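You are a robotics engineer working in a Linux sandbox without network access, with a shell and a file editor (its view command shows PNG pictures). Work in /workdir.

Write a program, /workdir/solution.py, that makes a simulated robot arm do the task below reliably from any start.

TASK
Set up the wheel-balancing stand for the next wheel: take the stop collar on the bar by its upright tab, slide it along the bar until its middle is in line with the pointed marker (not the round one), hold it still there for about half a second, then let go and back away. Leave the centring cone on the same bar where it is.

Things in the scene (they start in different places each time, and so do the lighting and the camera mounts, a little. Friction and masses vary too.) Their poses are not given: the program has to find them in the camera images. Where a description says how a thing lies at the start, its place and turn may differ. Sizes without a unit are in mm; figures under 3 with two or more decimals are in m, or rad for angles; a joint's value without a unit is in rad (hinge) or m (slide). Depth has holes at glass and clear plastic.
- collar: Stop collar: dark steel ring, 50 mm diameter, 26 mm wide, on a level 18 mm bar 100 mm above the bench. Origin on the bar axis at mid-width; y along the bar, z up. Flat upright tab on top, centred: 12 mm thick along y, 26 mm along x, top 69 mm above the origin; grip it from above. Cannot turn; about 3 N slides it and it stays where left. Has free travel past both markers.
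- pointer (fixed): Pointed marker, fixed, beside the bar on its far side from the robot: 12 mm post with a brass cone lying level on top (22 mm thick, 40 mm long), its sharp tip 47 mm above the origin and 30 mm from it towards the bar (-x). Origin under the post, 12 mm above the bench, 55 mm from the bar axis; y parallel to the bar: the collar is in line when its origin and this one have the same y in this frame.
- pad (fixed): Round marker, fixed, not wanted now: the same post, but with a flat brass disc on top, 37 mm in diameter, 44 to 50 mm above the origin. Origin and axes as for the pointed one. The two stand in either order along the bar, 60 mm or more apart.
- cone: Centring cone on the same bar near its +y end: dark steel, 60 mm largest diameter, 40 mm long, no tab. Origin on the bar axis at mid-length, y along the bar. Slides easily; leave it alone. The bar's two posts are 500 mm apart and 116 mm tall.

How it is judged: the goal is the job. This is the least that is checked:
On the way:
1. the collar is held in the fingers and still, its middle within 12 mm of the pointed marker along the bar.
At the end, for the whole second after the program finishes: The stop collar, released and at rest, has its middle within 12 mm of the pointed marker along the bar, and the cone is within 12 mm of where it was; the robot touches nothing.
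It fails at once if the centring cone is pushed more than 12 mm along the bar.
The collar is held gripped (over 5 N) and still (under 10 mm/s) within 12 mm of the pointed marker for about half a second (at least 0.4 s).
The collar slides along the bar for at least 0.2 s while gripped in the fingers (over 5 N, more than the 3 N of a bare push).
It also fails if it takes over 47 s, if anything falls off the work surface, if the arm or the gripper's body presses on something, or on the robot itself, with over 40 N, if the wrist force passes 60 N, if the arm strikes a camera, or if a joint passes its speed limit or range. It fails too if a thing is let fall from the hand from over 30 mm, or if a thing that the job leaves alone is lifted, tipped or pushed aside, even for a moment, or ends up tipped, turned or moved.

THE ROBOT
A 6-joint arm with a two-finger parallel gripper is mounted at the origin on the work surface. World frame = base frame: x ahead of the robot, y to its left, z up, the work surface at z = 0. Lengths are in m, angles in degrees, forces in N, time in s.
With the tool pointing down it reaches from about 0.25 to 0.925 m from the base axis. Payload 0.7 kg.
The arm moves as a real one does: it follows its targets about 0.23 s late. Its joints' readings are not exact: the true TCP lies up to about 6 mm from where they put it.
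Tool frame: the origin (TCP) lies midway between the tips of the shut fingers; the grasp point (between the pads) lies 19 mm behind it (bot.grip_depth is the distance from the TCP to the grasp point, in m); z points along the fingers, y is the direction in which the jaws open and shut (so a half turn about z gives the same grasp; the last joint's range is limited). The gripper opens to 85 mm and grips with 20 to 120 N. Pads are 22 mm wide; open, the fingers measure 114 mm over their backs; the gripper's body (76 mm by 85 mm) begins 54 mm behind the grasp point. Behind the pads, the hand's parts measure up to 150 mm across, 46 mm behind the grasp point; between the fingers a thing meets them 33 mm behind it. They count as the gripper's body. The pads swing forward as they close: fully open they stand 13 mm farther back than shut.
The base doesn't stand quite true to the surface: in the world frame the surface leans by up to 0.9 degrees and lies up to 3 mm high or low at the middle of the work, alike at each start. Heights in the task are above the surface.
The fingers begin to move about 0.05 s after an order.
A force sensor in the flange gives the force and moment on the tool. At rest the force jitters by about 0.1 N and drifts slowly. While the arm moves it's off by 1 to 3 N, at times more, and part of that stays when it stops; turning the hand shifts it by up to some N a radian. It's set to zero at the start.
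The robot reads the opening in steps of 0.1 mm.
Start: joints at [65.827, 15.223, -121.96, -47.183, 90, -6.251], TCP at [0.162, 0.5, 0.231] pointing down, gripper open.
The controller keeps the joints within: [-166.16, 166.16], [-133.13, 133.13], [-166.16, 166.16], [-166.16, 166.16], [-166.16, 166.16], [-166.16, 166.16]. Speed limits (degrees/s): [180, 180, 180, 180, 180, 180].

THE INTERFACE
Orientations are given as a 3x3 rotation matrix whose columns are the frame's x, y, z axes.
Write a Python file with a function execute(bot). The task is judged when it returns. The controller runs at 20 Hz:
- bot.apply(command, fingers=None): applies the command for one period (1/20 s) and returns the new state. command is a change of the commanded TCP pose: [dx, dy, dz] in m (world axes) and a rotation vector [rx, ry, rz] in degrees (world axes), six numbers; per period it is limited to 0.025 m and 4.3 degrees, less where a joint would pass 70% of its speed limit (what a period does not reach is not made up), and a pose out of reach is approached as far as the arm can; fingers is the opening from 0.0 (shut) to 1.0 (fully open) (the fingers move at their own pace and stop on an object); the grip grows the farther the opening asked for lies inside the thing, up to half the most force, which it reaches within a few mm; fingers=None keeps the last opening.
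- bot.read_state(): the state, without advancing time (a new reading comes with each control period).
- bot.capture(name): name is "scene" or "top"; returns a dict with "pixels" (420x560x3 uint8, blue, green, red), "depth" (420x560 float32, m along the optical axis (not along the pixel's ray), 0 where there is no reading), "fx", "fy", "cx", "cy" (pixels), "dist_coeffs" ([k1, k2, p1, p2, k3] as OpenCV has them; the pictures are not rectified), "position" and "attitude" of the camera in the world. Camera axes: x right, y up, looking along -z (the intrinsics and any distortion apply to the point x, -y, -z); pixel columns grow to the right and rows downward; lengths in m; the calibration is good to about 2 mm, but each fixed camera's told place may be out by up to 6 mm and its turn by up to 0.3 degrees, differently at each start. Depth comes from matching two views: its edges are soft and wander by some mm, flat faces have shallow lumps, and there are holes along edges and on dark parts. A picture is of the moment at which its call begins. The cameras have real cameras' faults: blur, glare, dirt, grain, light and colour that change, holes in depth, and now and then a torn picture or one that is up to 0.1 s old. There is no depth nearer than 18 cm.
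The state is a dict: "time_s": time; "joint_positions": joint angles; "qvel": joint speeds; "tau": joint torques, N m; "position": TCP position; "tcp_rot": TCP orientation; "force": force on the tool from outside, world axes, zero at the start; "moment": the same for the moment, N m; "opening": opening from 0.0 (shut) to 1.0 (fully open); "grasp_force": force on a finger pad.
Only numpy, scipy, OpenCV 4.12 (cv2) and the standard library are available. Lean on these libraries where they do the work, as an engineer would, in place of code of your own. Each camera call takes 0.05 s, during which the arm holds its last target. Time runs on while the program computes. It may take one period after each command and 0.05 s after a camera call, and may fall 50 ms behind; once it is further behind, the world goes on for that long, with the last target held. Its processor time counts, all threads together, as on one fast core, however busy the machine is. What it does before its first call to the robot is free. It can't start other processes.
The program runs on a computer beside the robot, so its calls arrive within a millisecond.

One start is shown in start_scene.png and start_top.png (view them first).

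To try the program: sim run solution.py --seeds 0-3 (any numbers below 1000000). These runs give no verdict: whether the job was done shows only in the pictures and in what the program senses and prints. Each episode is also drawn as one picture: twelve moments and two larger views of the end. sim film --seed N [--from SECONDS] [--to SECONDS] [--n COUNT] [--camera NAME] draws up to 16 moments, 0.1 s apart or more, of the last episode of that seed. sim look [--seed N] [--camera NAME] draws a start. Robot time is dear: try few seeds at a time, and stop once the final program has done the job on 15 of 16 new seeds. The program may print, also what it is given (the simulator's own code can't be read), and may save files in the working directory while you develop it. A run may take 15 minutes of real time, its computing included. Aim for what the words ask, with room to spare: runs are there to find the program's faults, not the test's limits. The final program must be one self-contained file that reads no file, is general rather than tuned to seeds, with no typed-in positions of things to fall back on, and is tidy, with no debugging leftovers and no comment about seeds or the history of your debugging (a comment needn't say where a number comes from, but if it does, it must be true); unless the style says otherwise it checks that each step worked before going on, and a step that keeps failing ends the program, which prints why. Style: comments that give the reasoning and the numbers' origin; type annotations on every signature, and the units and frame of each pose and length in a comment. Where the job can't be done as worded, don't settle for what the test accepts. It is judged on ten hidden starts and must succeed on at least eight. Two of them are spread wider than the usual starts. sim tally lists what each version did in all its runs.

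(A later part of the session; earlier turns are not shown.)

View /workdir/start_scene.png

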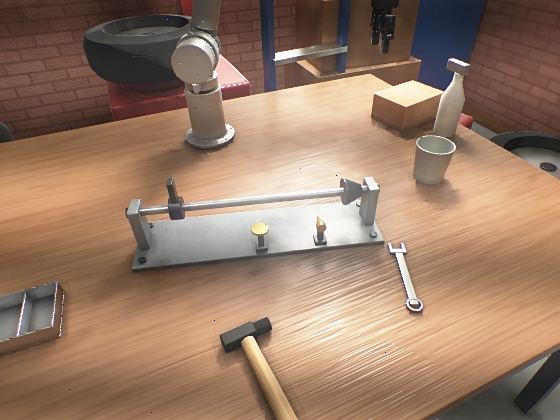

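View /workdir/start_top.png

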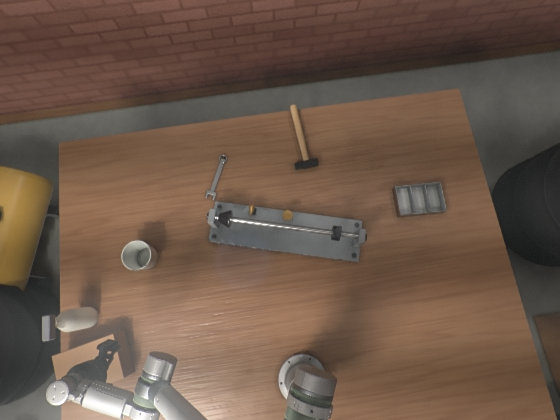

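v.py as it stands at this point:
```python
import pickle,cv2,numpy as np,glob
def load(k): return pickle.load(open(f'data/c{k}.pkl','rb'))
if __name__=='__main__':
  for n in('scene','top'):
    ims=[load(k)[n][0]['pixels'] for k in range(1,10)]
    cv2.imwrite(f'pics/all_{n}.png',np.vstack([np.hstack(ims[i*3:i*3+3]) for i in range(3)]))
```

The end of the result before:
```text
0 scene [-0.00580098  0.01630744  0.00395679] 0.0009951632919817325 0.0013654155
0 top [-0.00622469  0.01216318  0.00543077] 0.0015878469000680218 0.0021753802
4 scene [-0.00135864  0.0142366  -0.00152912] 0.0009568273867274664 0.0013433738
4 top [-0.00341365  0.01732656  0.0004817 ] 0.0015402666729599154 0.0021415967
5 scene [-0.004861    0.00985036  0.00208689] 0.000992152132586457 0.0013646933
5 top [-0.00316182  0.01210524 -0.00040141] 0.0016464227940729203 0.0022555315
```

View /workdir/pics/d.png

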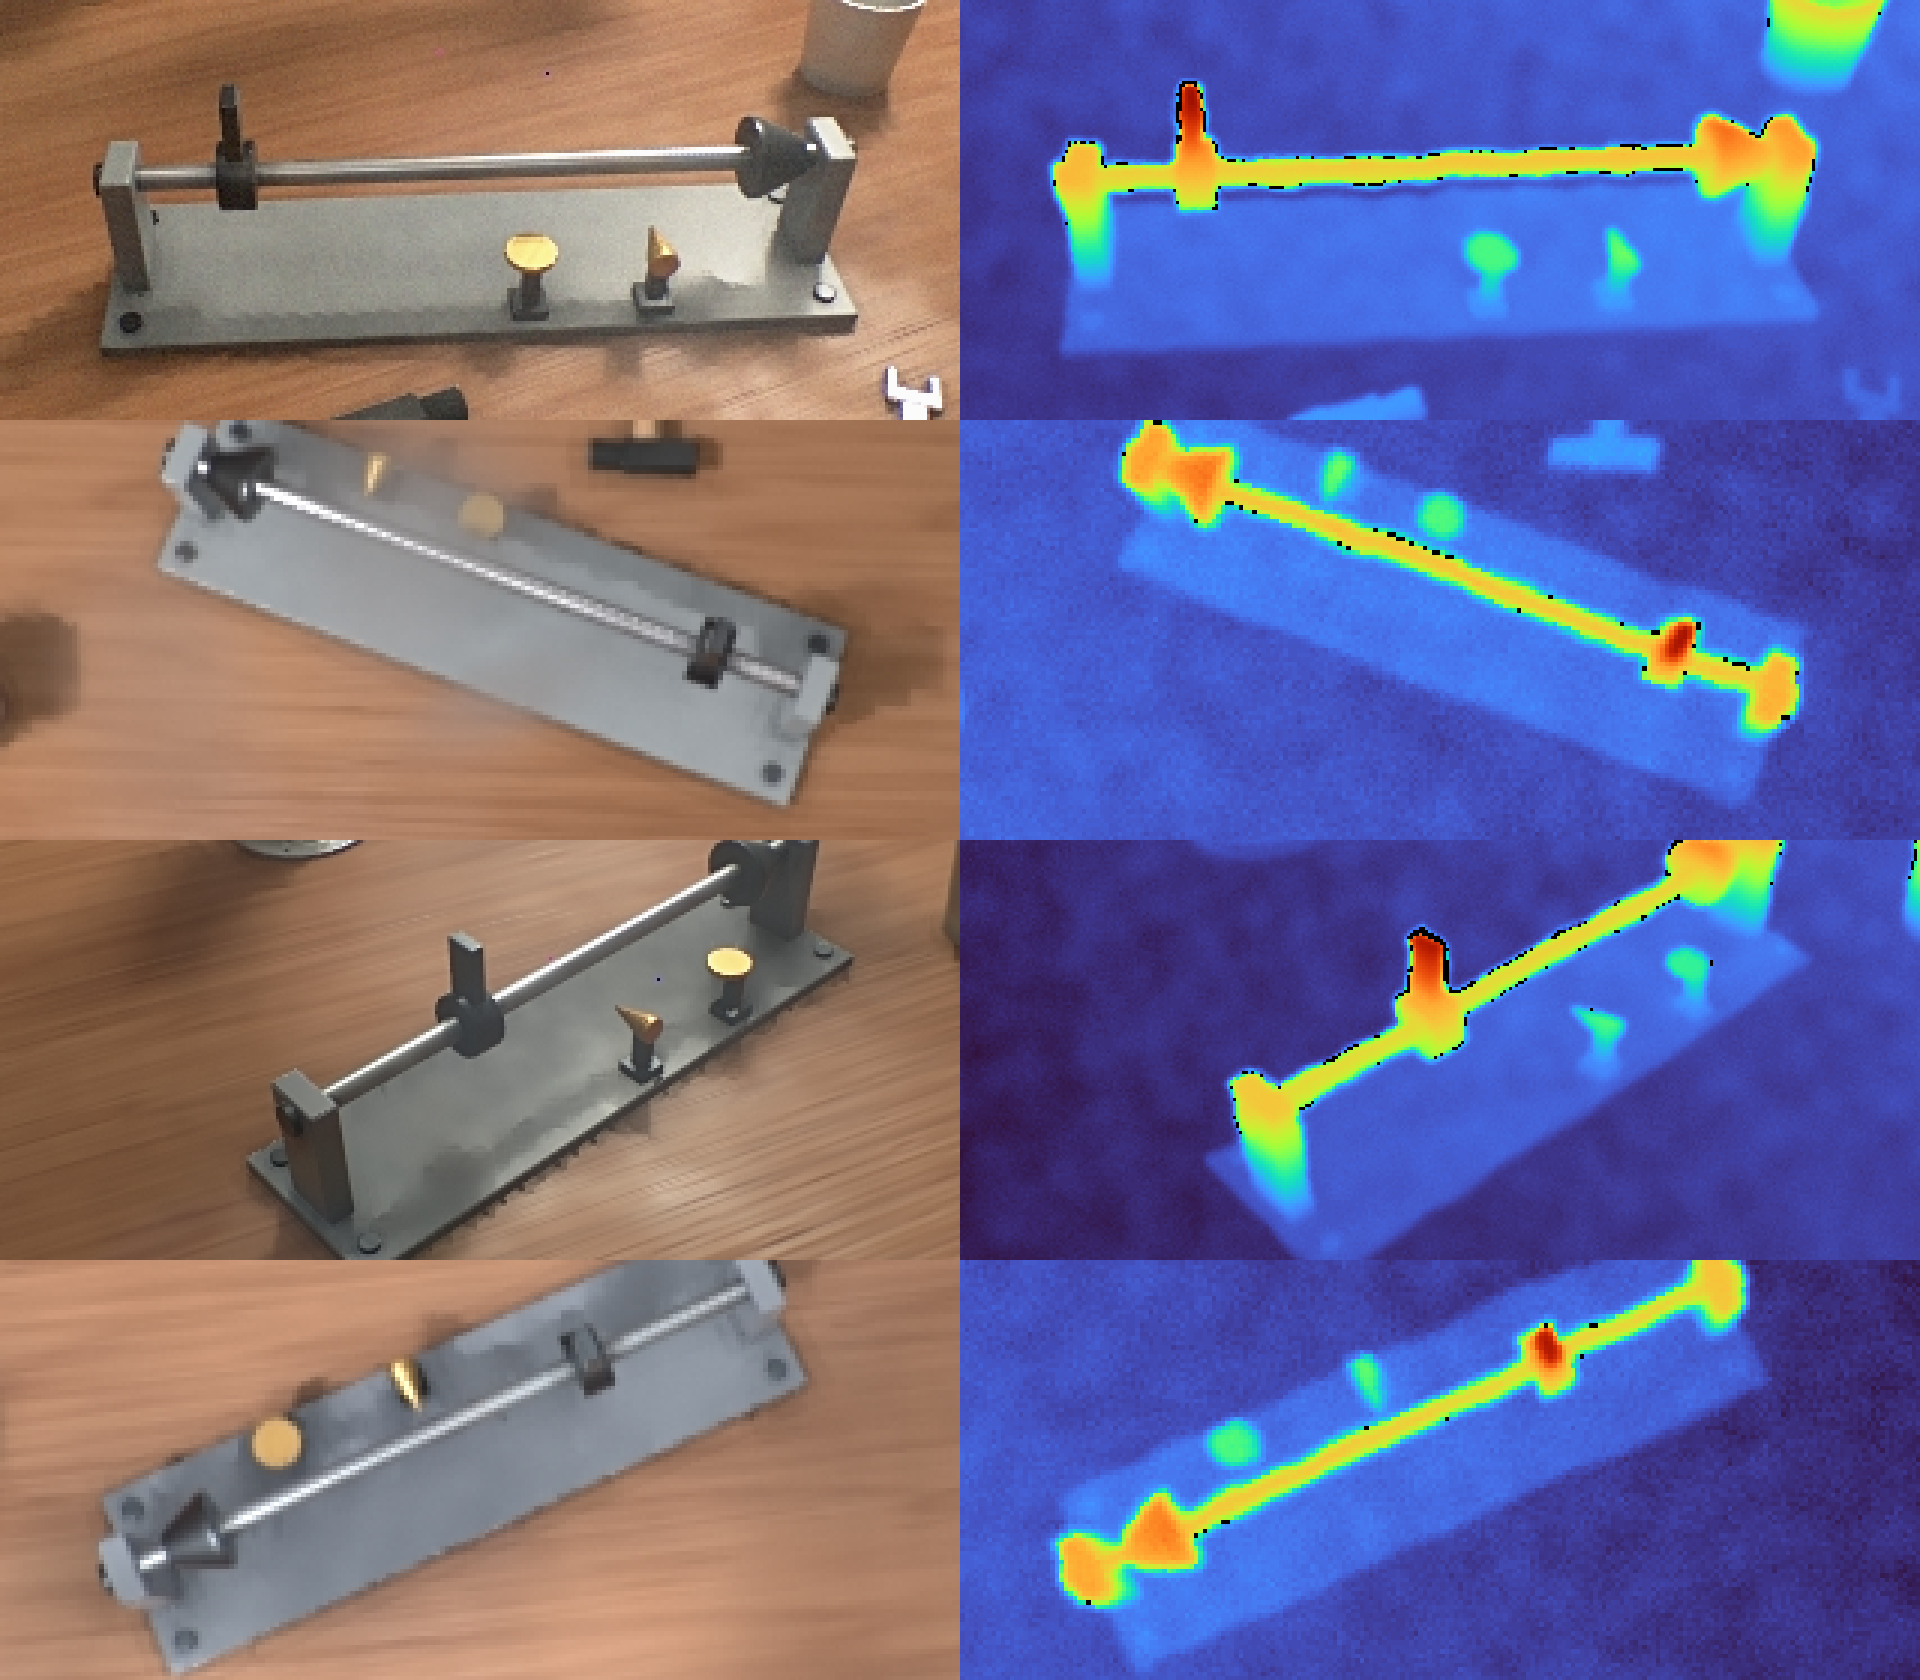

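```bash
cd /workdir; cat > percep.py <<'E'
"""Slide the balancing stand's stop collar into line with the pointed marker.

The stand is found in depth, and each part's place is sharpened on the colour picture. The
cameras' told poses and the arm's own reading are each out by several mm, together more than
the job allows, so the last millimetres are steered by seeing the gripped collar and the
pointer through the same camera, where those errors cancel.

Units: m, s, N; angles in degrees where they go to the robot.
World frame: the robot's base frame.
Bar frame: origin on the bar's axis, y along the bar (towards the robot's left), x across it
away from the robot, z the bench's normal. Each camera has its own estimate of it.
"""
from __future__ import annotations

from dataclasses import dataclass
from typing import Any

import cv2
import numpy as np
from scipy import ndimage
from scipy.optimize import least_squares
from scipy.spatial.transform import Rotation

Array = np.ndarray

# Sizes from the task's description, m.
BAR_HEIGHT = 0.100          # axis above the bench
BAR_RADIUS = 0.009
BAR_LENGTH = 0.500
RING_RADIUS = 0.025
RING_WIDTH = 0.026
TAB_THICKNESS = 0.012       # along the bar
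TAB_WIDTH = 0.026           # across the bar
TAB_TOP = 0.069             # bar frame z
MARKER_X = 0.055            # bar frame x of both markers' posts
MARKER_Z = -0.041           # bar frame z of both heads' middles: 12 + 47 - 100 mm


class StepFailed(Exception):
    """A step did not work; the message says why."""


# ---------------------------------------------------------------- shapes

def circle(radius: float, centre: tuple[float, float, float], axis: int) -> Array:
    """Points (n, 3) of a circle square to bar frame axis 0, 1 or 2; lengths in m."""
    angle = np.linspace(0.0, 2.0 * np.pi, 32, endpoint=False)
    flat = radius * np.c_[np.cos(angle), np.sin(angle)]
    return np.insert(flat, axis, 0.0, axis=1) + centre


# Each part is convex, so its outline in a picture is the hull of these points
# (m, bar frame, with the part's origin at y = 0).
RING = np.vstack([circle(RING_RADIUS, (0.0, s * RING_WIDTH / 2, 0.0), 1) for s in (-1, 1)])
POINTER = np.vstack([circle(0.011, (MARKER_X + 0.010, 0.0, MARKER_Z), 0),
                     [MARKER_X - 0.030, 0.0, MARKER_Z]])
DISC = np.vstack([circle(0.0185, (MARKER_X, 0.0, MARKER_Z + s * 0.003), 2) for s in (-1, 1)])


# ---------------------------------------------------------------- perception

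@dataclass
class Frame:
    """A frame's pose in the world: origin in m, axes as the columns of a rotation matrix."""
    origin: Array
    axes: Array

    def to_world(self, points: Array) -> Array:
        """Points (..., 3) in m, from this frame to the world."""
        return points @ self.axes.T + self.origin

    def to_local(self, points: Array) -> Array:
        """Points (..., 3) in m, from the world to this frame."""
        return (points - self.origin) @ self.axes


class View:
    """A still scene through one camera; the median of several shots drops grain and tears."""

    def __init__(self, shots: list[dict[str, Any]]) -> None:
        first = shots[0]
        # OpenCV's camera looks along +z with y down.
        self.camera = Frame(np.asarray(first["position"]),
                            np.asarray(first["attitude"]) * [1.0, -1.0, -1.0])
        self.matrix = np.array([[first["fx"], 0.0, first["cx"]],
                                [0.0, first["fy"], first["cy"]], [0.0, 0.0, 1.0]])
        self.distortion = np.asarray(first["dist_coeffs"])
        self.colour = np.sort([s["pixels"] for s in shots], axis=0)[len(shots) // 2]

        # Holes (0) sort first, so the median of the real readings lies that much farther on.
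        depths = np.sort([s["depth"] for s in shots], axis=0)
        holes = (depths == 0).sum(axis=0)
        middle = np.minimum((holes + len(shots)) // 2, len(shots) - 1)
        depth = np.take_along_axis(depths, middle[None], axis=0)[0]
        depth[depth == 0] = np.nan

        pixels = np.indices(depth.shape, dtype=np.float32)[::-1].reshape(2, -1).T
        flat = cv2.undistortPoints(pixels[:, None], self.matrix, self.distortion)
        rays = np.dstack([flat.reshape(*depth.shape, 2), np.ones(depth.shape)])
        self.points = self.camera.to_world(rays * depth[..., None])  # m, world; NaN in holes
        # Soft edges hang false points between a thing and its background. They show as steps
        # in depth of over 10 mm a pixel, where a pixel is only 2 to 3.5 mm wide.
        self.solid = np.hypot(*np.gradient(depth)) < 0.010

    def project(self, points: Array) -> Array:
        """Pixels (n, 2), column first, of world points (n, 3) in m."""
        pixels, _ = cv2.projectPoints(self.camera.to_local(points), np.zeros(3), np.zeros(3),
                                      self.matrix, self.distortion)
        return pixels[:, 0]


def find_bench(view: View) -> Frame:
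    """The bench's frame as this camera sees it: z its normal, origin under the robot's base."""
    points = view.points[::4, ::4].reshape(-1, 3)
    reach = np.hypot(points[:, 0], points[:, 1])
    # 30 mm covers the bench's lean and the camera's error, over the arm's reach.
    points = points[(abs(points[:, 2]) < 0.03) & (reach > 0.25) & (reach < 0.925)]
    if len(points) < 500:
        raise StepFailed("the bench is not in view")
    design = np.c_[points[:, :2], np.ones(len(points))]
    # The Cauchy loss sheds the stand's 12 mm plate and the tools lying about.
    slope_x, slope_y, height = least_squares(lambda p: design @ p - points[:, 2], np.zeros(3),
                                             loss="cauchy", f_scale=0.002).x
    lean, _ = Rotation.align_vectors([[-slope_x, -slope_y, 1.0]], [[0.0, 0.0, 1.0]])
    return Frame(np.array([0.0, 0.0, height]), lean.as_matrix())


def find_bar(view: View) -> Frame:
    """The bar frame, its origin about midway between the posts."""
    bench = find_bench(view)
    points = bench.to_local(view.points[view.solid])
    reach = np.hypot(points[:, 0], points[:, 1])
    points = points[(abs(points[:, 2] - BAR_HEIGHT - 0.003) < 0.012) & (reach > 0.2) & (reach < 1.0)]

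    # Seen from above, the bar is the one long straight line at its height.
    cell, half = 0.005, 200  # a map of 5 mm cells reaching 1 m each way
    plan = np.zeros((2 * half + 1, 2 * half + 1), np.uint8)
    columns, rows = np.round(points[:, :2] / cell).astype(int).T + half
    plan[rows, columns] = 255
    lines = cv2.HoughLines(plan, 1, np.radians(0.5), int(0.4 * BAR_LENGTH / cell))
    if lines is None:
        raise StepFailed("no bar is in view")
    rho, theta = lines[0, 0].astype(float)
    across = np.array([np.cos(theta), np.sin(theta)])
    offset = (rho - half * across.sum()) * cell
    points = points[abs(points[:, :2] @ across - offset) < 0.02]

    # The posts' tops and the bar make one unbroken run; other things on that line do not.
    along = points[:, :2] @ [-across[1], across[0]]
    order = np.argsort(along)
    run = max(np.split(order, np.flatnonzero(np.diff(along[order]) > 0.04) + 1), key=len)
    if not 0.9 * BAR_LENGTH < np.ptp(along[run]) < 1.3 * BAR_LENGTH:
        raise StepFailed(f"the line taken for the bar is {np.ptp(along[run]):.3f} m long")
    middle = (along[run].min() + along[run].max()) / 2
    # The outer 80 mm at each end hold a post and perhaps the cone.
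    points = points[run][abs(along[run] - middle) < BAR_LENGTH / 2 - 0.08]

    # A round bar's outline is centred on its axis, so rays carried on to the axis's height
    # straddle it evenly, whatever the soft edges do to their depth.
    eye = bench.to_local(view.camera.origin)
    hits = eye + (points - eye) * ((BAR_HEIGHT - eye[2]) / (points[:, 2:] - eye[2]))
    dx, dy, x0, y0 = cv2.fitLine(np.float32(hits[:, :2] * 1e3), cv2.DIST_HUBER, 5.0, 0.01, 1e-4).ravel()
    on_axis = np.array([x0, y0], float) / 1e3
    x_axis = np.array([dy, -dx, 0.0], float)
    x_axis *= np.sign(x_axis[:2] @ on_axis) / np.linalg.norm(x_axis)
    y_axis = np.cross([0.0, 0.0, 1.0], x_axis)
    centre = offset * across + middle * np.array([-across[1], across[0]])
    origin = np.append(on_axis, BAR_HEIGHT) + y_axis * ((centre - on_axis) @ y_axis[:2])
    return Frame(bench.to_world(origin), bench.axes @ np.c_[x_axis, y_axis, [0.0, 0.0, 1.0]])


def blobs(mask: Array, least: int) -> list[Array]:
    """Masks of the connected patches with at least so many pixels, largest first."""
    labels, _ = ndimage.label(mask, np.ones((3, 3)))
    sizes = np.bincount(labels.ravel())[1:]
    return [labels == i + 1 for i in np.argsort(-sizes) if sizes[i] >= least]


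def span(values: Array) -> tuple[float, float]:
    """Middle and length of the values' range, leaving out stray ones at each end."""
    low, high = np.percentile(values, [4, 96])
    return float(low + high) / 2, float(high - low)


def sharpen(view: View, bar: Frame, shape: Array, y: float) -> float:
    """Fit a shape's outline to the colour edges near bar frame y (m); returns the better y.

    Depth edges wander by some mm; colour edges do not.
    """
    corners = view.project(bar.to_world(shape + [0.0, y, 0.0]))
    hull = cv2.convexHull(np.float32(corners))[:, 0]
    hull = np.vstack([hull, hull[:1]])
    arc = np.r_[0.0, np.cumsum(np.linalg.norm(np.diff(hull, axis=0), axis=1))]
    steps = np.linspace(0.0, arc[-1], 60, endpoint=False)
    outline = np.c_[np.interp(steps, arc, hull[:, 0]), np.interp(steps, arc, hull[:, 1])]
    tangent = np.roll(outline, -1, axis=0) - np.roll(outline, 1, axis=0)
    normal = tangent[:, ::-1] * [1.0, -1.0] / np.linalg.norm(tangent, axis=1, keepdims=True)

    # Try moves of up to 7 mm along the bar and 4 mm square to it and to the line of sight.
    centre = bar.to_world(shape.mean(axis=0) + [0.0, y, 0.0])
    sideways = np.cross(bar.axes[:, 1], centre - view.camera.origin)
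    sideways /= np.linalg.norm(sideways)
    moves = np.mgrid[-0.007:0.0071:0.0005, -0.004:0.0041:0.0005].reshape(2, -1).T
    shifts = view.project(centre + moves @ [bar.axes[:, 1], sideways]) - view.project(centre[None])
    tried = np.float32(outline + shifts[:, None])

    image = np.float32(view.colour)
    inner, outer = (cv2.remap(image, np.float32(tried + s * normal), None, cv2.INTER_LINEAR)
                    for s in (-0.8, 0.8))
    # The root favours an edge all round the outline over one bright glint.
    score = np.sqrt(np.linalg.norm(outer - inner, axis=2)).mean(axis=1)
    return y + float(moves[np.argmax(score), 0])


def find_tab(view: View, bar: Frame) -> float:
    """Bar frame y (m) of the collar's tab, the one thing on the bar that tops the 30 mm cone."""
    x, y, z = np.moveaxis(bar.to_local(view.points), -1, 0)
    found = blobs((abs(x) < TAB_WIDTH) & (abs(y) < BAR_LENGTH / 2)
                  & (z > 0.040) & (z < TAB_TOP + 0.015), 6)
    if not found:
        raise StepFailed("the collar's tab is not in view")
    return span(y[found[0]])[0]


def find_ring(view: View, bar: Frame, near: float) -> float:
    """Bar frame y (m) of the collar's middle, from its ring, sought within 35 mm of y = near."""
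    x, y, z = np.moveaxis(bar.to_local(view.points), -1, 0)
    radius = np.hypot(x, z)
    # Clear of the bar within, and of the fingers above.
    mask = (view.solid & (abs(y - near) < 0.035) & (z < 0.020)
            & (radius > BAR_RADIUS + 0.008) & (radius < RING_RADIUS + 0.007))
    found = blobs(mask, 10)
    if not found:
        raise StepFailed("the collar's ring is not in view")
    return span(y[found[0]])


def find_markers(view, bar):
    x, y, z = np.moveaxis(bar.to_local(view.points), -1, 0)
    heads = blobs((abs(x - MARKER_X) < 0.025) & (abs(y) < BAR_LENGTH / 2 - 0.035)
                  & (abs(z - MARKER_Z) < 0.014) & view.solid, 5)
    return [(*span(y[h]), h.sum()) for h in heads]
E
cat > t.py <<'E'
from v import *; from percep import *; import time,sys
tiles=[]
for k in range(len(glob.glob('data/c*'))):
  d=load(k);row=[]
  for n in('scene','top'):
    t=time.time();v=View(d[n][:5]);b=find_bar(v);tab=find_tab(v,b);r,rw=find_ring(v,b,tab);rs=sharpen(v,b,RING,tab)
    m=find_markers(v,b);mm=sorted(m[:2],key=lambda a:a[1]);p=sharpen(v,b,POINTER,mm[0][0]);q=sharpen(v,b,DISC,mm[1][0])
    print(k,n[:3],np.round(b.to_world(np.array([0,rs,0]))*1e3,1),'yaw %.2f tilt %.2f'%(np.degrees(np.arctan2(b.axes[1,0],b.axes[0,0])),np.degrees(b.axes[2,1])),'tab %.1f ring %.1f(%.0f) | dP %.1f dD %.1f| dist %.1f %.1f raw %.1f'%tuple(1e3*np.array([tab-rs,r-rs,rw,mm[0][0]-p,mm[1][0]-q,p-rs,q-rs,mm[0][0]-tab])),[(round(a[1]*1e3),int(a[2])) for a in m],'%.2f'%(time.time()-t))
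    for S,y in((RING,rs),(POINTER,p),(DISC,q)):
        px=v.project(b.to_world(S+[0,y,0]));c=px.mean(0).astype(int)-20
        im=cv2.resize(v.colour[c[1]:c[1]+40,c[0]:c[0]+40],None,fx=4,fy=4,interpolation=cv2.INTER_CUBIC)
        cv2.polylines(im,[cv2.convexHull(np.int32((px-c+.5)*4))],True,(0,255,0));row.append(im)
  tiles.append(np.hstack(row))
if len(tiles)%2: tiles.append(tiles[0]*0)
cv2.imwrite('pics/o.png',np.vstack([np.hstack(tiles[i:i+2]) for i in range(0,len(tiles),2)]))
E
python3 t.py
```

View /workdir/pics/o.png

```text
0 sce [ 515.1 -106.8  102.1] yaw -18.53 tilt 0.79 tab 0.0 ring -0.3(22) | dP 0.5 dD 0.0| dist 291.9 201.6 raw 292.4 [(23, 128), (11, 62)] 0.18
Traceback (most recent call last):
  File "/workdir/t.py", line 6, in <module>
    t=time.time();v=View(d[n][:5]);b=find_bar(v);tab=find_tab(v,b);r,rw=find_ring(v,b,tab);rs=sharpen(v,b,RING,tab)
                                                                        ~~~~~~~~~^^^^^^^^^
  File "/workdir/percep.py", line 234, in find_ring
    raise StepFailed("the collar's ring is not in view")
percep.StepFailed: the collar's ring is not in view
```

```text
The path /workdir/pics/o.png does not exist. Please provide a valid path.
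```

```bash
cd /workdir; sed -i "s/r,rw=find_ring(v,b,tab);/r,rw=find_ring(v,b,tab) if n=='scene' else (tab,0);/" t.py; python3 t.py
```

View /workdir/pics/o.png

```text
0 sce [ 515.1 -106.8  102.1] yaw -18.53 tilt 0.79 tab 0.0 ring -0.3(22) | dP 0.5 dD 0.0| dist 291.9 201.6 raw 292.4 [(23, 128), (11, 62)] 0.19
0 top [ 513.7 -104.5  104.1] yaw -19.92 tilt 0.56 tab -0.5 ring -0.5(0) | dP -1.5 dD -1.0| dist 291.8 202.7 raw 290.8 [(23, 45), (8, 18)] 0.14
1 sce [583.3 -53.   98. ] yaw 3.94 tilt 0.64 tab 1.5 ring -0.7(23) | dP -1.0 dD 0.0| dist 126.8 242.2 raw 124.3 [(23, 126), (13, 74)] 0.16
1 top [580.6 -57.  102.5] yaw 3.15 tilt 0.48 tab -0.5 ring -0.5(0) | dP -2.0 dD -2.0| dist 129.7 246.8 raw 128.2 [(21, 40), (7, 16)] 0.14
2 sce [549.8 -96.5 101.5] yaw -15.42 tilt 0.82 tab 0.0 ring -1.0(19) | dP -1.0 dD -0.5| dist 177.0 259.4 raw 176.0 [(23, 148), (13, 86)] 0.14
2 top [550.1 -96.6  97.7] yaw -16.98 tilt 0.71 tab 2.0 ring 2.0(0) | dP -2.0 dD -2.0| dist 181.4 265.1 raw 177.4 [(20, 39), (6, 14)] 0.13
3 sce [ 558.8 -180.2  105.6] yaw -15.82 tilt 0.54 tab 0.5 ring -0.1(22) | dP -1.5 dD 0.0| dist 255.3 129.4 raw 253.3 [(27, 180), (12, 88)] 0.13
3 top [ 554.3 -180.    88.2] yaw -16.88 tilt 0.70 tab 2.0 ring 2.0(0) | dP -5.0 dD 0.5| dist 259.5 132.2 raw 252.5 [(23, 45), (8, 18)] 0.12
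4 sce [514.4  -5.8  98.4] yaw 18.55 tilt 0.80 tab 4.0 ring -0.9(22) | dP -1.0 dD 1.5| dist 123.1 230.1 raw 118.1 [(21, 70), (11, 53)] 0.14
4 top [505.4   0.7 100.6] yaw 18.17 tilt 0.99 tab 0.5 ring 0.5(0) | dP -2.0 dD 2.5| dist 126.9 233.7 raw 124.4 [(21, 49), (8, 19)] 0.11
5 sce [448.  -96.9 101.4] yaw -7.91 tilt 0.52 tab 1.0 ring 0.1(19) | dP -0.5 dD 1.5| dist 156.9 240.5 raw 155.4 [(25, 92), (10, 44)] 0.15
5 top [443.2 -94.1  98.7] yaw -9.45 tilt 0.68 tab -0.5 ring -0.5(0) | dP -2.0 dD 0.5| dist 159.4 244.1 raw 157.9 [(22, 49), (8, 11)] 0.13
6 sce [ 519.4 -125.3  102.6] yaw -4.53 tilt 0.77 tab 2.0 ring -0.7(20) | dP -1.5 dD 0.5| dist 98.5 203.7 raw 95.0 [(24, 121), (13, 65)] 0.15
6 top [ 516.6 -123.7   98.3] yaw -5.43 tilt 0.55 tab 0.0 ring 0.0(0) | dP -7.0 dD 0.0| dist 105.9 207.8 raw 98.9 [(24, 51), (10, 23)] 0.12
7 sce [ 501.3 -104.9   95.7] yaw 12.38 tilt 0.46 tab 2.5 ring 0.2(22) | dP -1.0 dD 1.5| dist 240.8 153.6 raw 237.3 [(25, 124), (13, 46)] 0.13
7 top [ 491.4 -107.   104.4] yaw 11.60 tilt 0.68 tab 1.0 ring 1.0(0) | dP 2.0 dD -0.5| dist 239.9 155.3 raw 240.9 [(22, 46), (7, 18)] 0.11
8 sce [ 427.  -146.6   98.8] yaw -10.55 tilt 0.71 tab -0.5 ring 1.5(20) | dP -0.5 dD -0.5| dist 275.4 170.0 raw 275.4 [(21, 101), (14, 65)] 0.12
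8 top [ 430.1 -150.6   98.1] yaw -10.72 tilt 0.66 tab 0.5 ring 0.5(0) | dP 7.0 dD -2.0| dist 264.9 171.0 raw 271.4 [(25, 57), (7, 18)] 0.11
9 sce [ 647.4 -199.    97.2] yaw 12.24 tilt 0.94 tab 1.5 ring 0.3(23) | dP -2.5 dD 1.0| dist 259.0 194.0 raw 255.0 [(26, 188), (11, 73)] 0.12
9 top [ 651.3 -197.7  100.6] yaw 10.69 tilt 0.67 tab 1.0 ring 1.0(0) | dP 0.5 dD 0.5| dist 261.3 195.2 raw 260.8 [(22, 48), (8, 21)] 0.12
```

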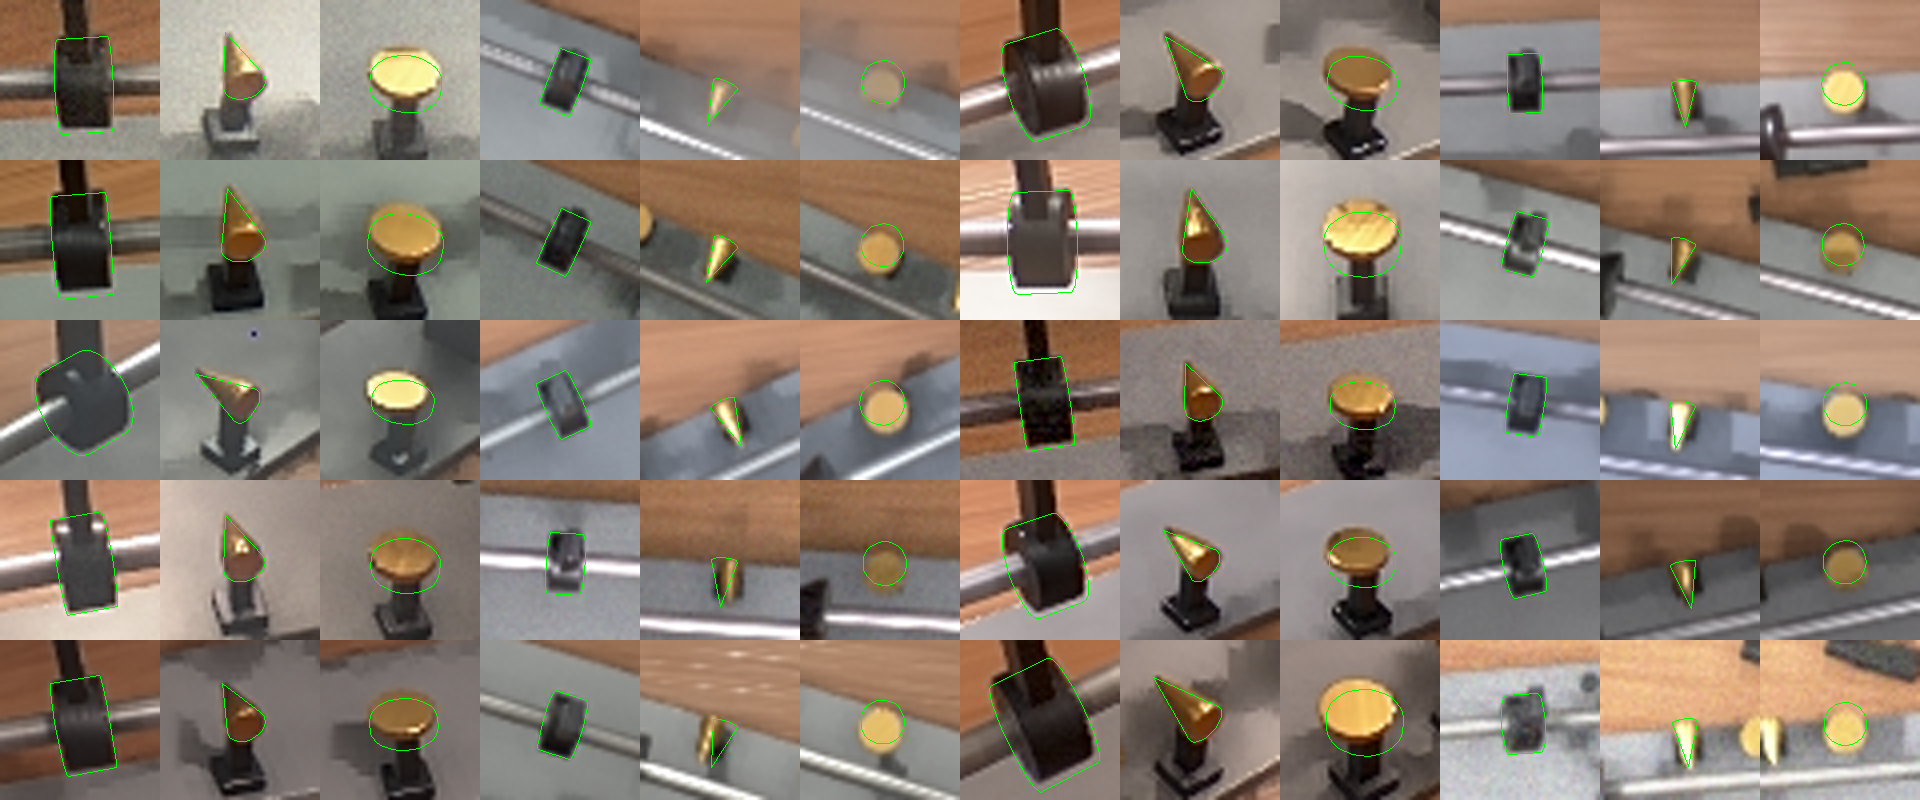

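```bash
cd /workdir; python3 - <<'E'
s=open('percep.py').read()
s=s[:s.index('def find_ring')]
a=s.index("    # The posts' tops and the bar make one"); b=s.index("    # A round bar's outline")
s=s[:a]+'''    # The stand is the best-filled stretch of its own length (30 mm more for the posts' tops)
    # on that line; a cup or the like may stand farther along it.
    along = points[:, :2] @ [-across[1], across[0]]
    filled = np.histogram(along, 2 * half, (-half * cell, half * cell))[0] > 0
    fill = ndimage.uniform_filter1d(filled.astype(float), round((BAR_LENGTH + 0.03) / cell))
    if fill.max() < 0.6:
        raise StepFailed("the line taken for the bar is too short or broken")
    middle = (np.flatnonzero(fill > fill.max() - 1e-6).mean() - half) * cell
    # The outer 80 mm at each end hold a post and perhaps the cone.
    points = points[abs(along - middle) < BAR_LENGTH / 2 - 0.08]

'''+s[b:]
s=s.replace('''DISC = np.vstack([circle(0.0185, (MARKER_X, 0.0, MARKER_Z + s * 0.003), 2) for s in (-1, 1)])\n''','')
s=s.replace('''TAB_THICKNESS = 0.012 ''','''TAB_THICKNESS = 0.012 ''').replace('''

class StepFailed''','''FULL_OPENING = 0.085
PERIOD = 0.05               # s, one control step
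LAG = 0.23                  # s, the arm behind its targets

# Choices, m unless marked.
GRIP_Z = 0.040              # bar frame z of the TCP: tips 15 mm over the ring, 29 mm down the tab
HOVER_Z = 0.110             # bar frame z of the TCP: tips 41 mm over the tab
TRAVEL_HEIGHT = 0.28        # world z of the TCP when crossing the bench, 110 mm over the tab
APPROACH_OPENING = 0.055    # 21 mm each side of the tab, for the cameras' and the arm's errors
GRIP_OPENING = 0.010        # 2 mm inside the tab: firm, yet able to slip if the arm strays
RELEASE_OPENING = 0.032     # 10 mm each side: clear of the tab, and narrow beside the cone
MIN_GRIP = 8.0              # N; the task asks for over 5
AIM = 0.002                 # the collar is steered to within this of the pointer
ACCEPT = 0.006              # and must be seen within this once let go: half of what is allowed
ATTEMPTS = 3
LAST_START = 24.0           # s; an attempt takes up to about 20 s of the 47 allowed


class StepFailed''')
s+='''def find_ring(view: View, bar: Frame, near: float) -> float:
    """Bar frame y (m) of the collar's middle, from its ring, sought within 40 mm of y = near."""
    x, y, z = np.moveaxis(bar.to_local(view.points), -1, 0)
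    radius = np.hypot(x, z)
    # Clear of the bar within, and of the fingers above.
    found = blobs(view.solid & (abs(y - near) < 0.040) & (z < 0.020)
                  & (radius > BAR_RADIUS + 0.008) & (radius < RING_RADIUS + 0.007), 10)
    if not found:
        raise StepFailed("the collar's ring is not in view")
    # The cone's rim can reach into the window too; the ring is the nearer patch.
    middle = min((span(y[patch])[0] for patch in found), key=lambda m: abs(m - near))
    return sharpen(view, bar, RING, middle)


def find_pointer(view: View, bar: Frame) -> float:
    """Bar frame y (m) of the pointed marker, from depth alone."""
    x, y, z = np.moveaxis(bar.to_local(view.points), -1, 0)
    heads = blobs(view.solid & (abs(x - MARKER_X) < 0.025) & (abs(y) < BAR_LENGTH / 2 - 0.035)
                  & (abs(z - MARKER_Z) < 0.014), 5)
    if len(heads) < 2:
        raise StepFailed("the two markers are not both in view")
    (pointer, narrow), (disc, wide) = sorted((span(y[h]) for h in heads[:2]), key=lambda s: s[1])
    # Along the bar the pointer is at most 22 mm wide and the disc 37, a ratio of 1.7 or more;
    # they stand at least 60 mm apart.
    if wide < 1.25 * narrow or abs(pointer - disc) < 0.045:
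        raise StepFailed("the markers cannot be told apart")
    return pointer


def look(bot: Any, camera: str) -> View:
    """Five shots through one camera, the arm holding still."""
    return View([bot.capture(camera) for _ in range(5)])


@dataclass
class Survey:
    """Where things are before the collar is touched."""
    collar: Frame       # the bar frame moved to the collar's middle, both cameras' mean
    seen_bar: Frame     # the scene camera's own bar frame, in which the next two lie
    collar_y: float     # m
    pointer_y: float    # m


def survey(bot: Any) -> Survey:
    """Find the stand with the nearer scene camera, and ask the top camera's opinion."""
    scene = look(bot, "scene")
    bar = find_bar(scene)
    collar_y = sharpen(scene, bar, RING, find_tab(scene, bar))
    pointer_y = sharpen(scene, bar, POINTER, find_pointer(scene, bar))
    collar = Frame(bar.to_world(np.array([0.0, collar_y, 0.0])), bar.axes)

    try:
        top = look(bot, "top")
        top_bar = find_bar(top)
        tab_y = find_tab(top, top_bar)
        top_travel = find_pointer(top, top_bar) - tab_y
    except StepFailed as why:
        print(f"Going by the scene camera alone; from above, {why}.")
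        return Survey(collar, bar, collar_y, pointer_y)

    # Calibration explains up to about 25 mm between the two; the wrong marker would make 60.
    top_origin = top_bar.to_world(np.array([0.0, tab_y, 0.0]))
    if (np.linalg.norm((top_origin - collar.origin)[:2]) > 0.03
            or abs(top_travel - (pointer_y - collar_y)) > 0.03):
        raise StepFailed("the two cameras disagree about the stand")
    # Their errors are independent, so the mean is better than either. Height is the top
    # camera's depth at 1.1 m, its weakest reading, and gets half the scene camera's weight.
    origin = collar.origin + (top_origin - collar.origin) * [1 / 2, 1 / 2, 1 / 3]
    axes = Rotation.from_matrix([bar.axes, top_bar.axes]).mean().as_matrix()
    return Survey(Frame(origin, axes), bar, collar_y, pointer_y)


# ---------------------------------------------------------------- motion

def progress(duration: float) -> Array:
    """Shares of a move done after each period, with a smooth start and stop; duration in s."""
    t = np.linspace(0.0, 1.0, int(np.ceil(duration / PERIOD)) + 1)
    return (1.0 - np.cos(np.pi * t)) / 2


class Arm:
    """Moves the TCP and keeps account of its commanded pose (world frame, m)."""

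    def __init__(self, bot: Any) -> None:
        self.bot = bot
        self.state = bot.read_state()
        self.position = np.array(self.state["position"])
        self.rotation = Rotation.from_matrix(self.state["tcp_rot"])

    @property
    def opening(self) -> float:
        """Gap between the pads, m."""
        return self.state["opening"] * FULL_OPENING

    def step(self, shift: Array, turn: Array) -> None:
        """One period: shift in m, turn as a rotation vector in degrees, both in world axes."""
        self.state = self.bot.apply([*shift, *turn])
        self.position = self.position + shift
        self.rotation = Rotation.from_rotvec(turn, degrees=True) * self.rotation

    def wait(self, duration: float) -> Array:
        """Hold still for a time in s; returns the mean force meanwhile (N, world axes)."""
        forces = []
        for _ in range(round(duration / PERIOD)):
            self.step(np.zeros(3), np.zeros(3))
            forces.append(self.state["force"])
        return np.mean(forces, axis=0)

    def set_opening(self, opening: float) -> None:
        """Order a gap between the pads, m."""
        self.state = self.bot.apply(np.zeros(6), fingers=opening / FULL_OPENING)

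    def wait_for_fingers(self) -> None:
        """Wait until the fingers have stopped, 2 s at most."""
        self.wait(0.15)
        for _ in range(20):
            before = self.opening
            self.wait(0.1)
            if abs(self.opening - before) < 0.0002:
                return

    def move(self, position: Array, speed: float, rotation: Rotation | None = None,
             guard: float = np.inf) -> None:
        """Go straight to a world position (m) at a mean speed (m/s), turning on the way.

        Fails if the force on the tool changes by more than guard (N).
        """
        shift = position - self.position
        turn = np.zeros(3)
        if rotation is not None:
            turn = (rotation * self.rotation.inv()).as_rotvec(degrees=True)
        unloaded = np.array(self.state["force"])
        # A mean of 45 degrees/s peaks at 3.5 degrees a period, under the controller's 4.3.
        duration = max(np.linalg.norm(shift) / speed, np.linalg.norm(turn) / 45.0, 0.3)
        for share in np.diff(progress(duration)):
            self.step(share * shift, share * turn)
            if np.linalg.norm(self.state["force"] - unloaded) > guard:
                raise StepFailed("the hand met something on its way")

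    def arrive(self) -> None:
        """Let the arm catch up, and make up whatever the controller clipped from the commands."""
        goal, aim = self.position, self.rotation
        for _ in range(3):
            self.wait(2.5 * LAG)
            rotation = Rotation.from_matrix(self.state["tcp_rot"])
            if (np.linalg.norm(self.state["position"] - goal) < 0.003
                    and (rotation * aim.inv()).magnitude() < np.radians(1.0)):
                return
            self.position, self.rotation = np.array(self.state["position"]), rotation
            self.move(goal, 0.1, aim)
        raise StepFailed("the arm cannot reach the pose over the collar")

    def rise(self, height: float) -> None:
        """Go straight up to a world z (m), unless already above it."""
        if self.position[2] < height:
            self.move(np.append(self.position[:2], height), 0.15)


# ---------------------------------------------------------------- the job

def check_grip(arm: Arm) -> None:
    """Fail unless the fingers press on something as thick as the tab (the ring is 26 mm)."""
    force = arm.state["grasp_force"]
    if abs(arm.opening - TAB_THICKNESS) > 0.005 or force < MIN_GRIP:
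        raise StepFailed(f"the tab is not held: gap {arm.opening * 1e3:.1f} mm, grip {force:.0f} N")


def grip_tab(arm: Arm, collar: Frame) -> Array:
    """Grip the tab from above; returns the force read just before touching (N, world axes)."""
    # The jaws close along the bar, so the pads push the tab's flat faces and need no friction
    # to slide it. Of the two such poses, tool x away from the robot leaves the last joint near
    # the middle of its range.
    hand = Rotation.from_matrix(collar.axes * [-1.0, 1.0, -1.0])
    flipped = Rotation.from_matrix(collar.axes * [1.0, -1.0, -1.0])
    hand = flipped
    hover = collar.to_world(np.array([0.0, 0.0, HOVER_Z]))
    arm.set_opening(APPROACH_OPENING)
    arm.rise(TRAVEL_HEIGHT)
    arm.move(np.append(hover[:2], TRAVEL_HEIGHT), 0.25, hand)
    arm.move(hover, 0.12)
    arm.arrive()

    arm.move(collar.to_world(np.array([0.0, 0.0, GRIP_Z])), 0.05, guard=10.0)
    arm.wait(LAG + 0.1)
    unloaded = arm.wait(0.15)
    arm.set_opening(GRIP_OPENING)
    arm.wait_for_fingers()
    check_grip(arm)
    return unloaded


def slide(arm: Arm, axes: Array, distance: float, unloaded: Array) -> None:
    """Slide the held collar a distance (m) along y of the bar's axes (world frame), and settle.

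    unloaded is the force reading (N, world axes) that stands for no load.
    """
    shares = np.diff(progress(max(abs(distance) / 0.06, 0.5)))
    for share in np.append(shares, np.zeros(round(2 * LAG / PERIOD))):
        force = (arm.state["force"] - unloaded) @ axes
        # The collar takes about 3 N; 25 N is a jam, well short of the wrist's 60 N.
        if np.linalg.norm(force) > 25.0:
            raise StepFailed(f"the collar resists with {np.linalg.norm(force):.0f} N")
        # The bar's seen direction may be a degree out, so give way across it. The first 2 N are
        # the sensor's own error in motion; the gain is low because the arm answers late.
        give = 0.0004 * (force - np.clip(force, -2.0, 2.0)) * PERIOD  # 0.4 mm/s for each N
        arm.step(axes @ [give[0], share * distance, give[2]], np.zeros(3))
        check_grip(arm)


def align(arm: Arm, found: Survey, unloaded: Array) -> None:
    """Slide the held collar until the scene camera sees it in line with the pointer."""
    # Closing the jaws drew the collar a few mm to their middle, so see where it is now.
    collar_y = find_ring(look(arm.bot, "scene"), found.seen_bar, found.collar_y)
    for _ in range(4):
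        slide(arm, found.collar.axes, found.pointer_y - collar_y, unloaded)
        collar_y = find_ring(look(arm.bot, "scene"), found.seen_bar, found.pointer_y)
        if abs(found.pointer_y - collar_y) <= AIM:
            return
    if abs(found.pointer_y - collar_y) > ACCEPT:
        raise StepFailed("the collar does not come into line with the pointer")


def let_go(arm: Arm) -> None:
    """Open the fingers clear of the tab, then back away upwards."""
    if arm.opening < RELEASE_OPENING:
        arm.set_opening(RELEASE_OPENING)
        arm.wait_for_fingers()
    arm.rise(TRAVEL_HEIGHT)
    arm.wait(2 * LAG)


def attempt(arm: Arm) -> float:
    """Do the job once; returns the collar's last seen offset from the pointer (m, bar frame y)."""
    found = survey(arm.bot)
    try:
        unloaded = grip_tab(arm, found.collar)
        align(arm, found, unloaded)
        arm.wait(0.5)
        check_grip(arm)
    finally:
        let_go(arm)
    offset = find_ring(look(arm.bot, "scene"), found.seen_bar, found.pointer_y) - found.pointer_y
    if abs(offset) > ACCEPT:
        raise StepFailed(f"the collar was left {offset * 1e3:+.1f} mm from the pointer")
    return offset


def execute(bot: Any) -> None:
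    """Set the collar at the pointed marker, trying again while there is time."""
    arm = Arm(bot)
    # The start pose hides the stand from neither camera: the place to look from again.
    lookout, start_rotation = np.append(arm.position[:2], TRAVEL_HEIGHT), arm.rotation
    for number in range(1, ATTEMPTS + 1):
        try:
            offset = attempt(arm)
        except StepFailed as why:
            print(f"Attempt {number} failed: {why}.")
        else:
            print(f"Done: the collar is seen {offset * 1e3:+.1f} mm from the pointed marker.")
            return
        if number == ATTEMPTS or bot.read_state()["time_s"] > LAST_START:
            break
        arm.move(lookout, 0.25, start_rotation)
        arm.wait(2 * LAG)
    print("Stopping: the collar could not be set.")
'''
s=s.replace('''    hand = Rotation.from_matrix(collar.axes * [-1.0, 1.0, -1.0])
    flipped = Rotation.from_matrix(collar.axes * [1.0, -1.0, -1.0])
    hand = flipped
''','''    hand = Rotation.from_matrix(collar.axes * [1.0, -1.0, -1.0])
''')
open('solution.py','w').write(s)
E
cat > wrap.txt <<'E'

# ---- development logging
import pickle, os
_ex=execute
class _B:
    def __init__(s,b): s.b=b;s.log=[];s.caps=[]
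    def apply(s,c,fingers=None):
        st=s.b.apply(c,fingers=fingers);s.log.append((np.array(c),st));return st
    def read_state(s): return s.b.read_state()
    def capture(s,n):
        c=s.b.capture(n);s.caps.append((n,s.b.read_state()['time_s'],c));return c
_fr=find_ring
def find_ring(v,b,n):
    r=_fr(v,b,n);print('  ring off %.1f'%((r-n)*1e3));return r
_sv=survey
def survey(bot):
    f=_sv(bot);bot.found=(f.collar.origin,f.collar.axes,f.seen_bar.axes);print('  collar',np.round(f.collar.origin*1e3),'yaw %.1f travel %.0f'%(np.degrees(np.arctan2(f.collar.axes[1,0],f.collar.axes[0,0])),1e3*(f.pointer_y-f.collar_y)));return f
def execute(bot):
    b=_B(bot);b.found=None
    try:_ex(b)
    finally:
        k=len(os.listdir('logs'));pickle.dump((b.log,b.caps,b.found),open(f'logs/l{k}.pkl','wb'));print('log',k)
E
mkdir -p logs; cat > t2.py <<'E'
from v import *; import solution as S
class B:
    def __init__(s,d): s.d=d;s.i=0
    def capture(s,n): s.i+=1;return s.d[n][s.i%6]
for k in range(10):
    d=load(k);f=S.survey(B(d));print(k,f.collar.origin.round(4),round(f.collar_y,4),round(f.pointer_y,4))
v=S.View(d['top']);P=v.points.reshape(-1,3)
for k in range(10):
    P=S.View(load(k)['scene']).points.reshape(-1,3);m=(P[:,2]>.15)&(P[:,0]>.25)&(P[:,0]<.8)&(P[:,1]>.3)&(P[:,1]<.9);p=P[m];print(p.min(0).round(2),p.max(0).round(2))
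E
python3 t2.py; cat solution.py wrap.txt > dev.py; sim run dev.py --seeds 0-0
```

```text
0 [ 0.5143 -0.1058  0.1028] -0.1717 0.1197
1 [ 0.5819 -0.0553  0.0995] -0.11 0.0169
2 [ 0.5502 -0.0956  0.1003] -0.1526 0.0246
3 [ 0.5568 -0.1791  0.0998] -0.1157 0.1395
4 [ 0.5097 -0.0022  0.0992] -0.1022 0.0209
5 [ 0.4455 -0.0956  0.1005] -0.1445 0.0122
6 [ 0.5182 -0.1245  0.1011] -0.0729 0.0253
7 [ 0.4962 -0.1054  0.0986] -0.1375 0.1033
8 [ 0.4288 -0.1482  0.0986] -0.1394 0.1354
9 [ 0.6487 -0.1978  0.0984] -0.1592 0.0995
[0.25 0.67 0.15] [0.33 0.77 0.24]
[0.25 0.68 0.15] [0.32 0.78 0.23]
[0.25 0.67 0.15] [0.33 0.77 0.24]
[0.25 0.67 0.15] [0.33 0.76 0.24]
[0.25 0.67 0.15] [0.33 0.77 0.23]
[0.25 0.67 0.15] [0.32 0.74 0.23]
[0.25 0.67 0.15] [0.33 0.76 0.24]
[0.25 0.68 0.15] [0.33 0.78 0.23]
[0.25 0.68 0.15] [0.32 0.78 0.24]
[0.25 0.67 0.15] [0.32 0.76 0.24]
seed 0: stopped at 33.07 s: the program stopped with an error, or used up its computing time (33.07 s, 0.88 s of it while the program computed)
  peaks (forces smoothed over 0.04 s; joint_speed as a share of its limit): {'wrist_N': 23.35, 'joint_speed': 0.31}
  printed:
    Traceback (most recent call last):
      File "/workdir/dev.py", line 525, in execute
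        k=len(os.listdir('logs'));pickle.dump((b.log,b.caps,b.found),open(f'logs/l{k}.pkl','wb'));print('log',k)
                                  ~~~~~~~~~~~^^^^^^^^^^^^^^^^^^^^^^^^^^^^^^^^^^^^^^^^^^^^^^^^^^^^
    OSError: [Errno 27] File too large
      collar [ 514. -106.  103.] yaw -19.3 travel 292
      ring off -1.9
    Attempt 1 failed: the collar resists with 26 N.
      collar [ 517. -100.  103.] yaw -19.1 travel 285
      ring off -1.8
      ring off 2.4
      ring off 2.9
      ring off 2.9
      ring off -0.2
      ring off -3.7
    Done: the collar is seen -3.7 mm from the pointed marker.
seed 0 drawn, picture: /workdir/pics/film_11_0.png
1 run
```

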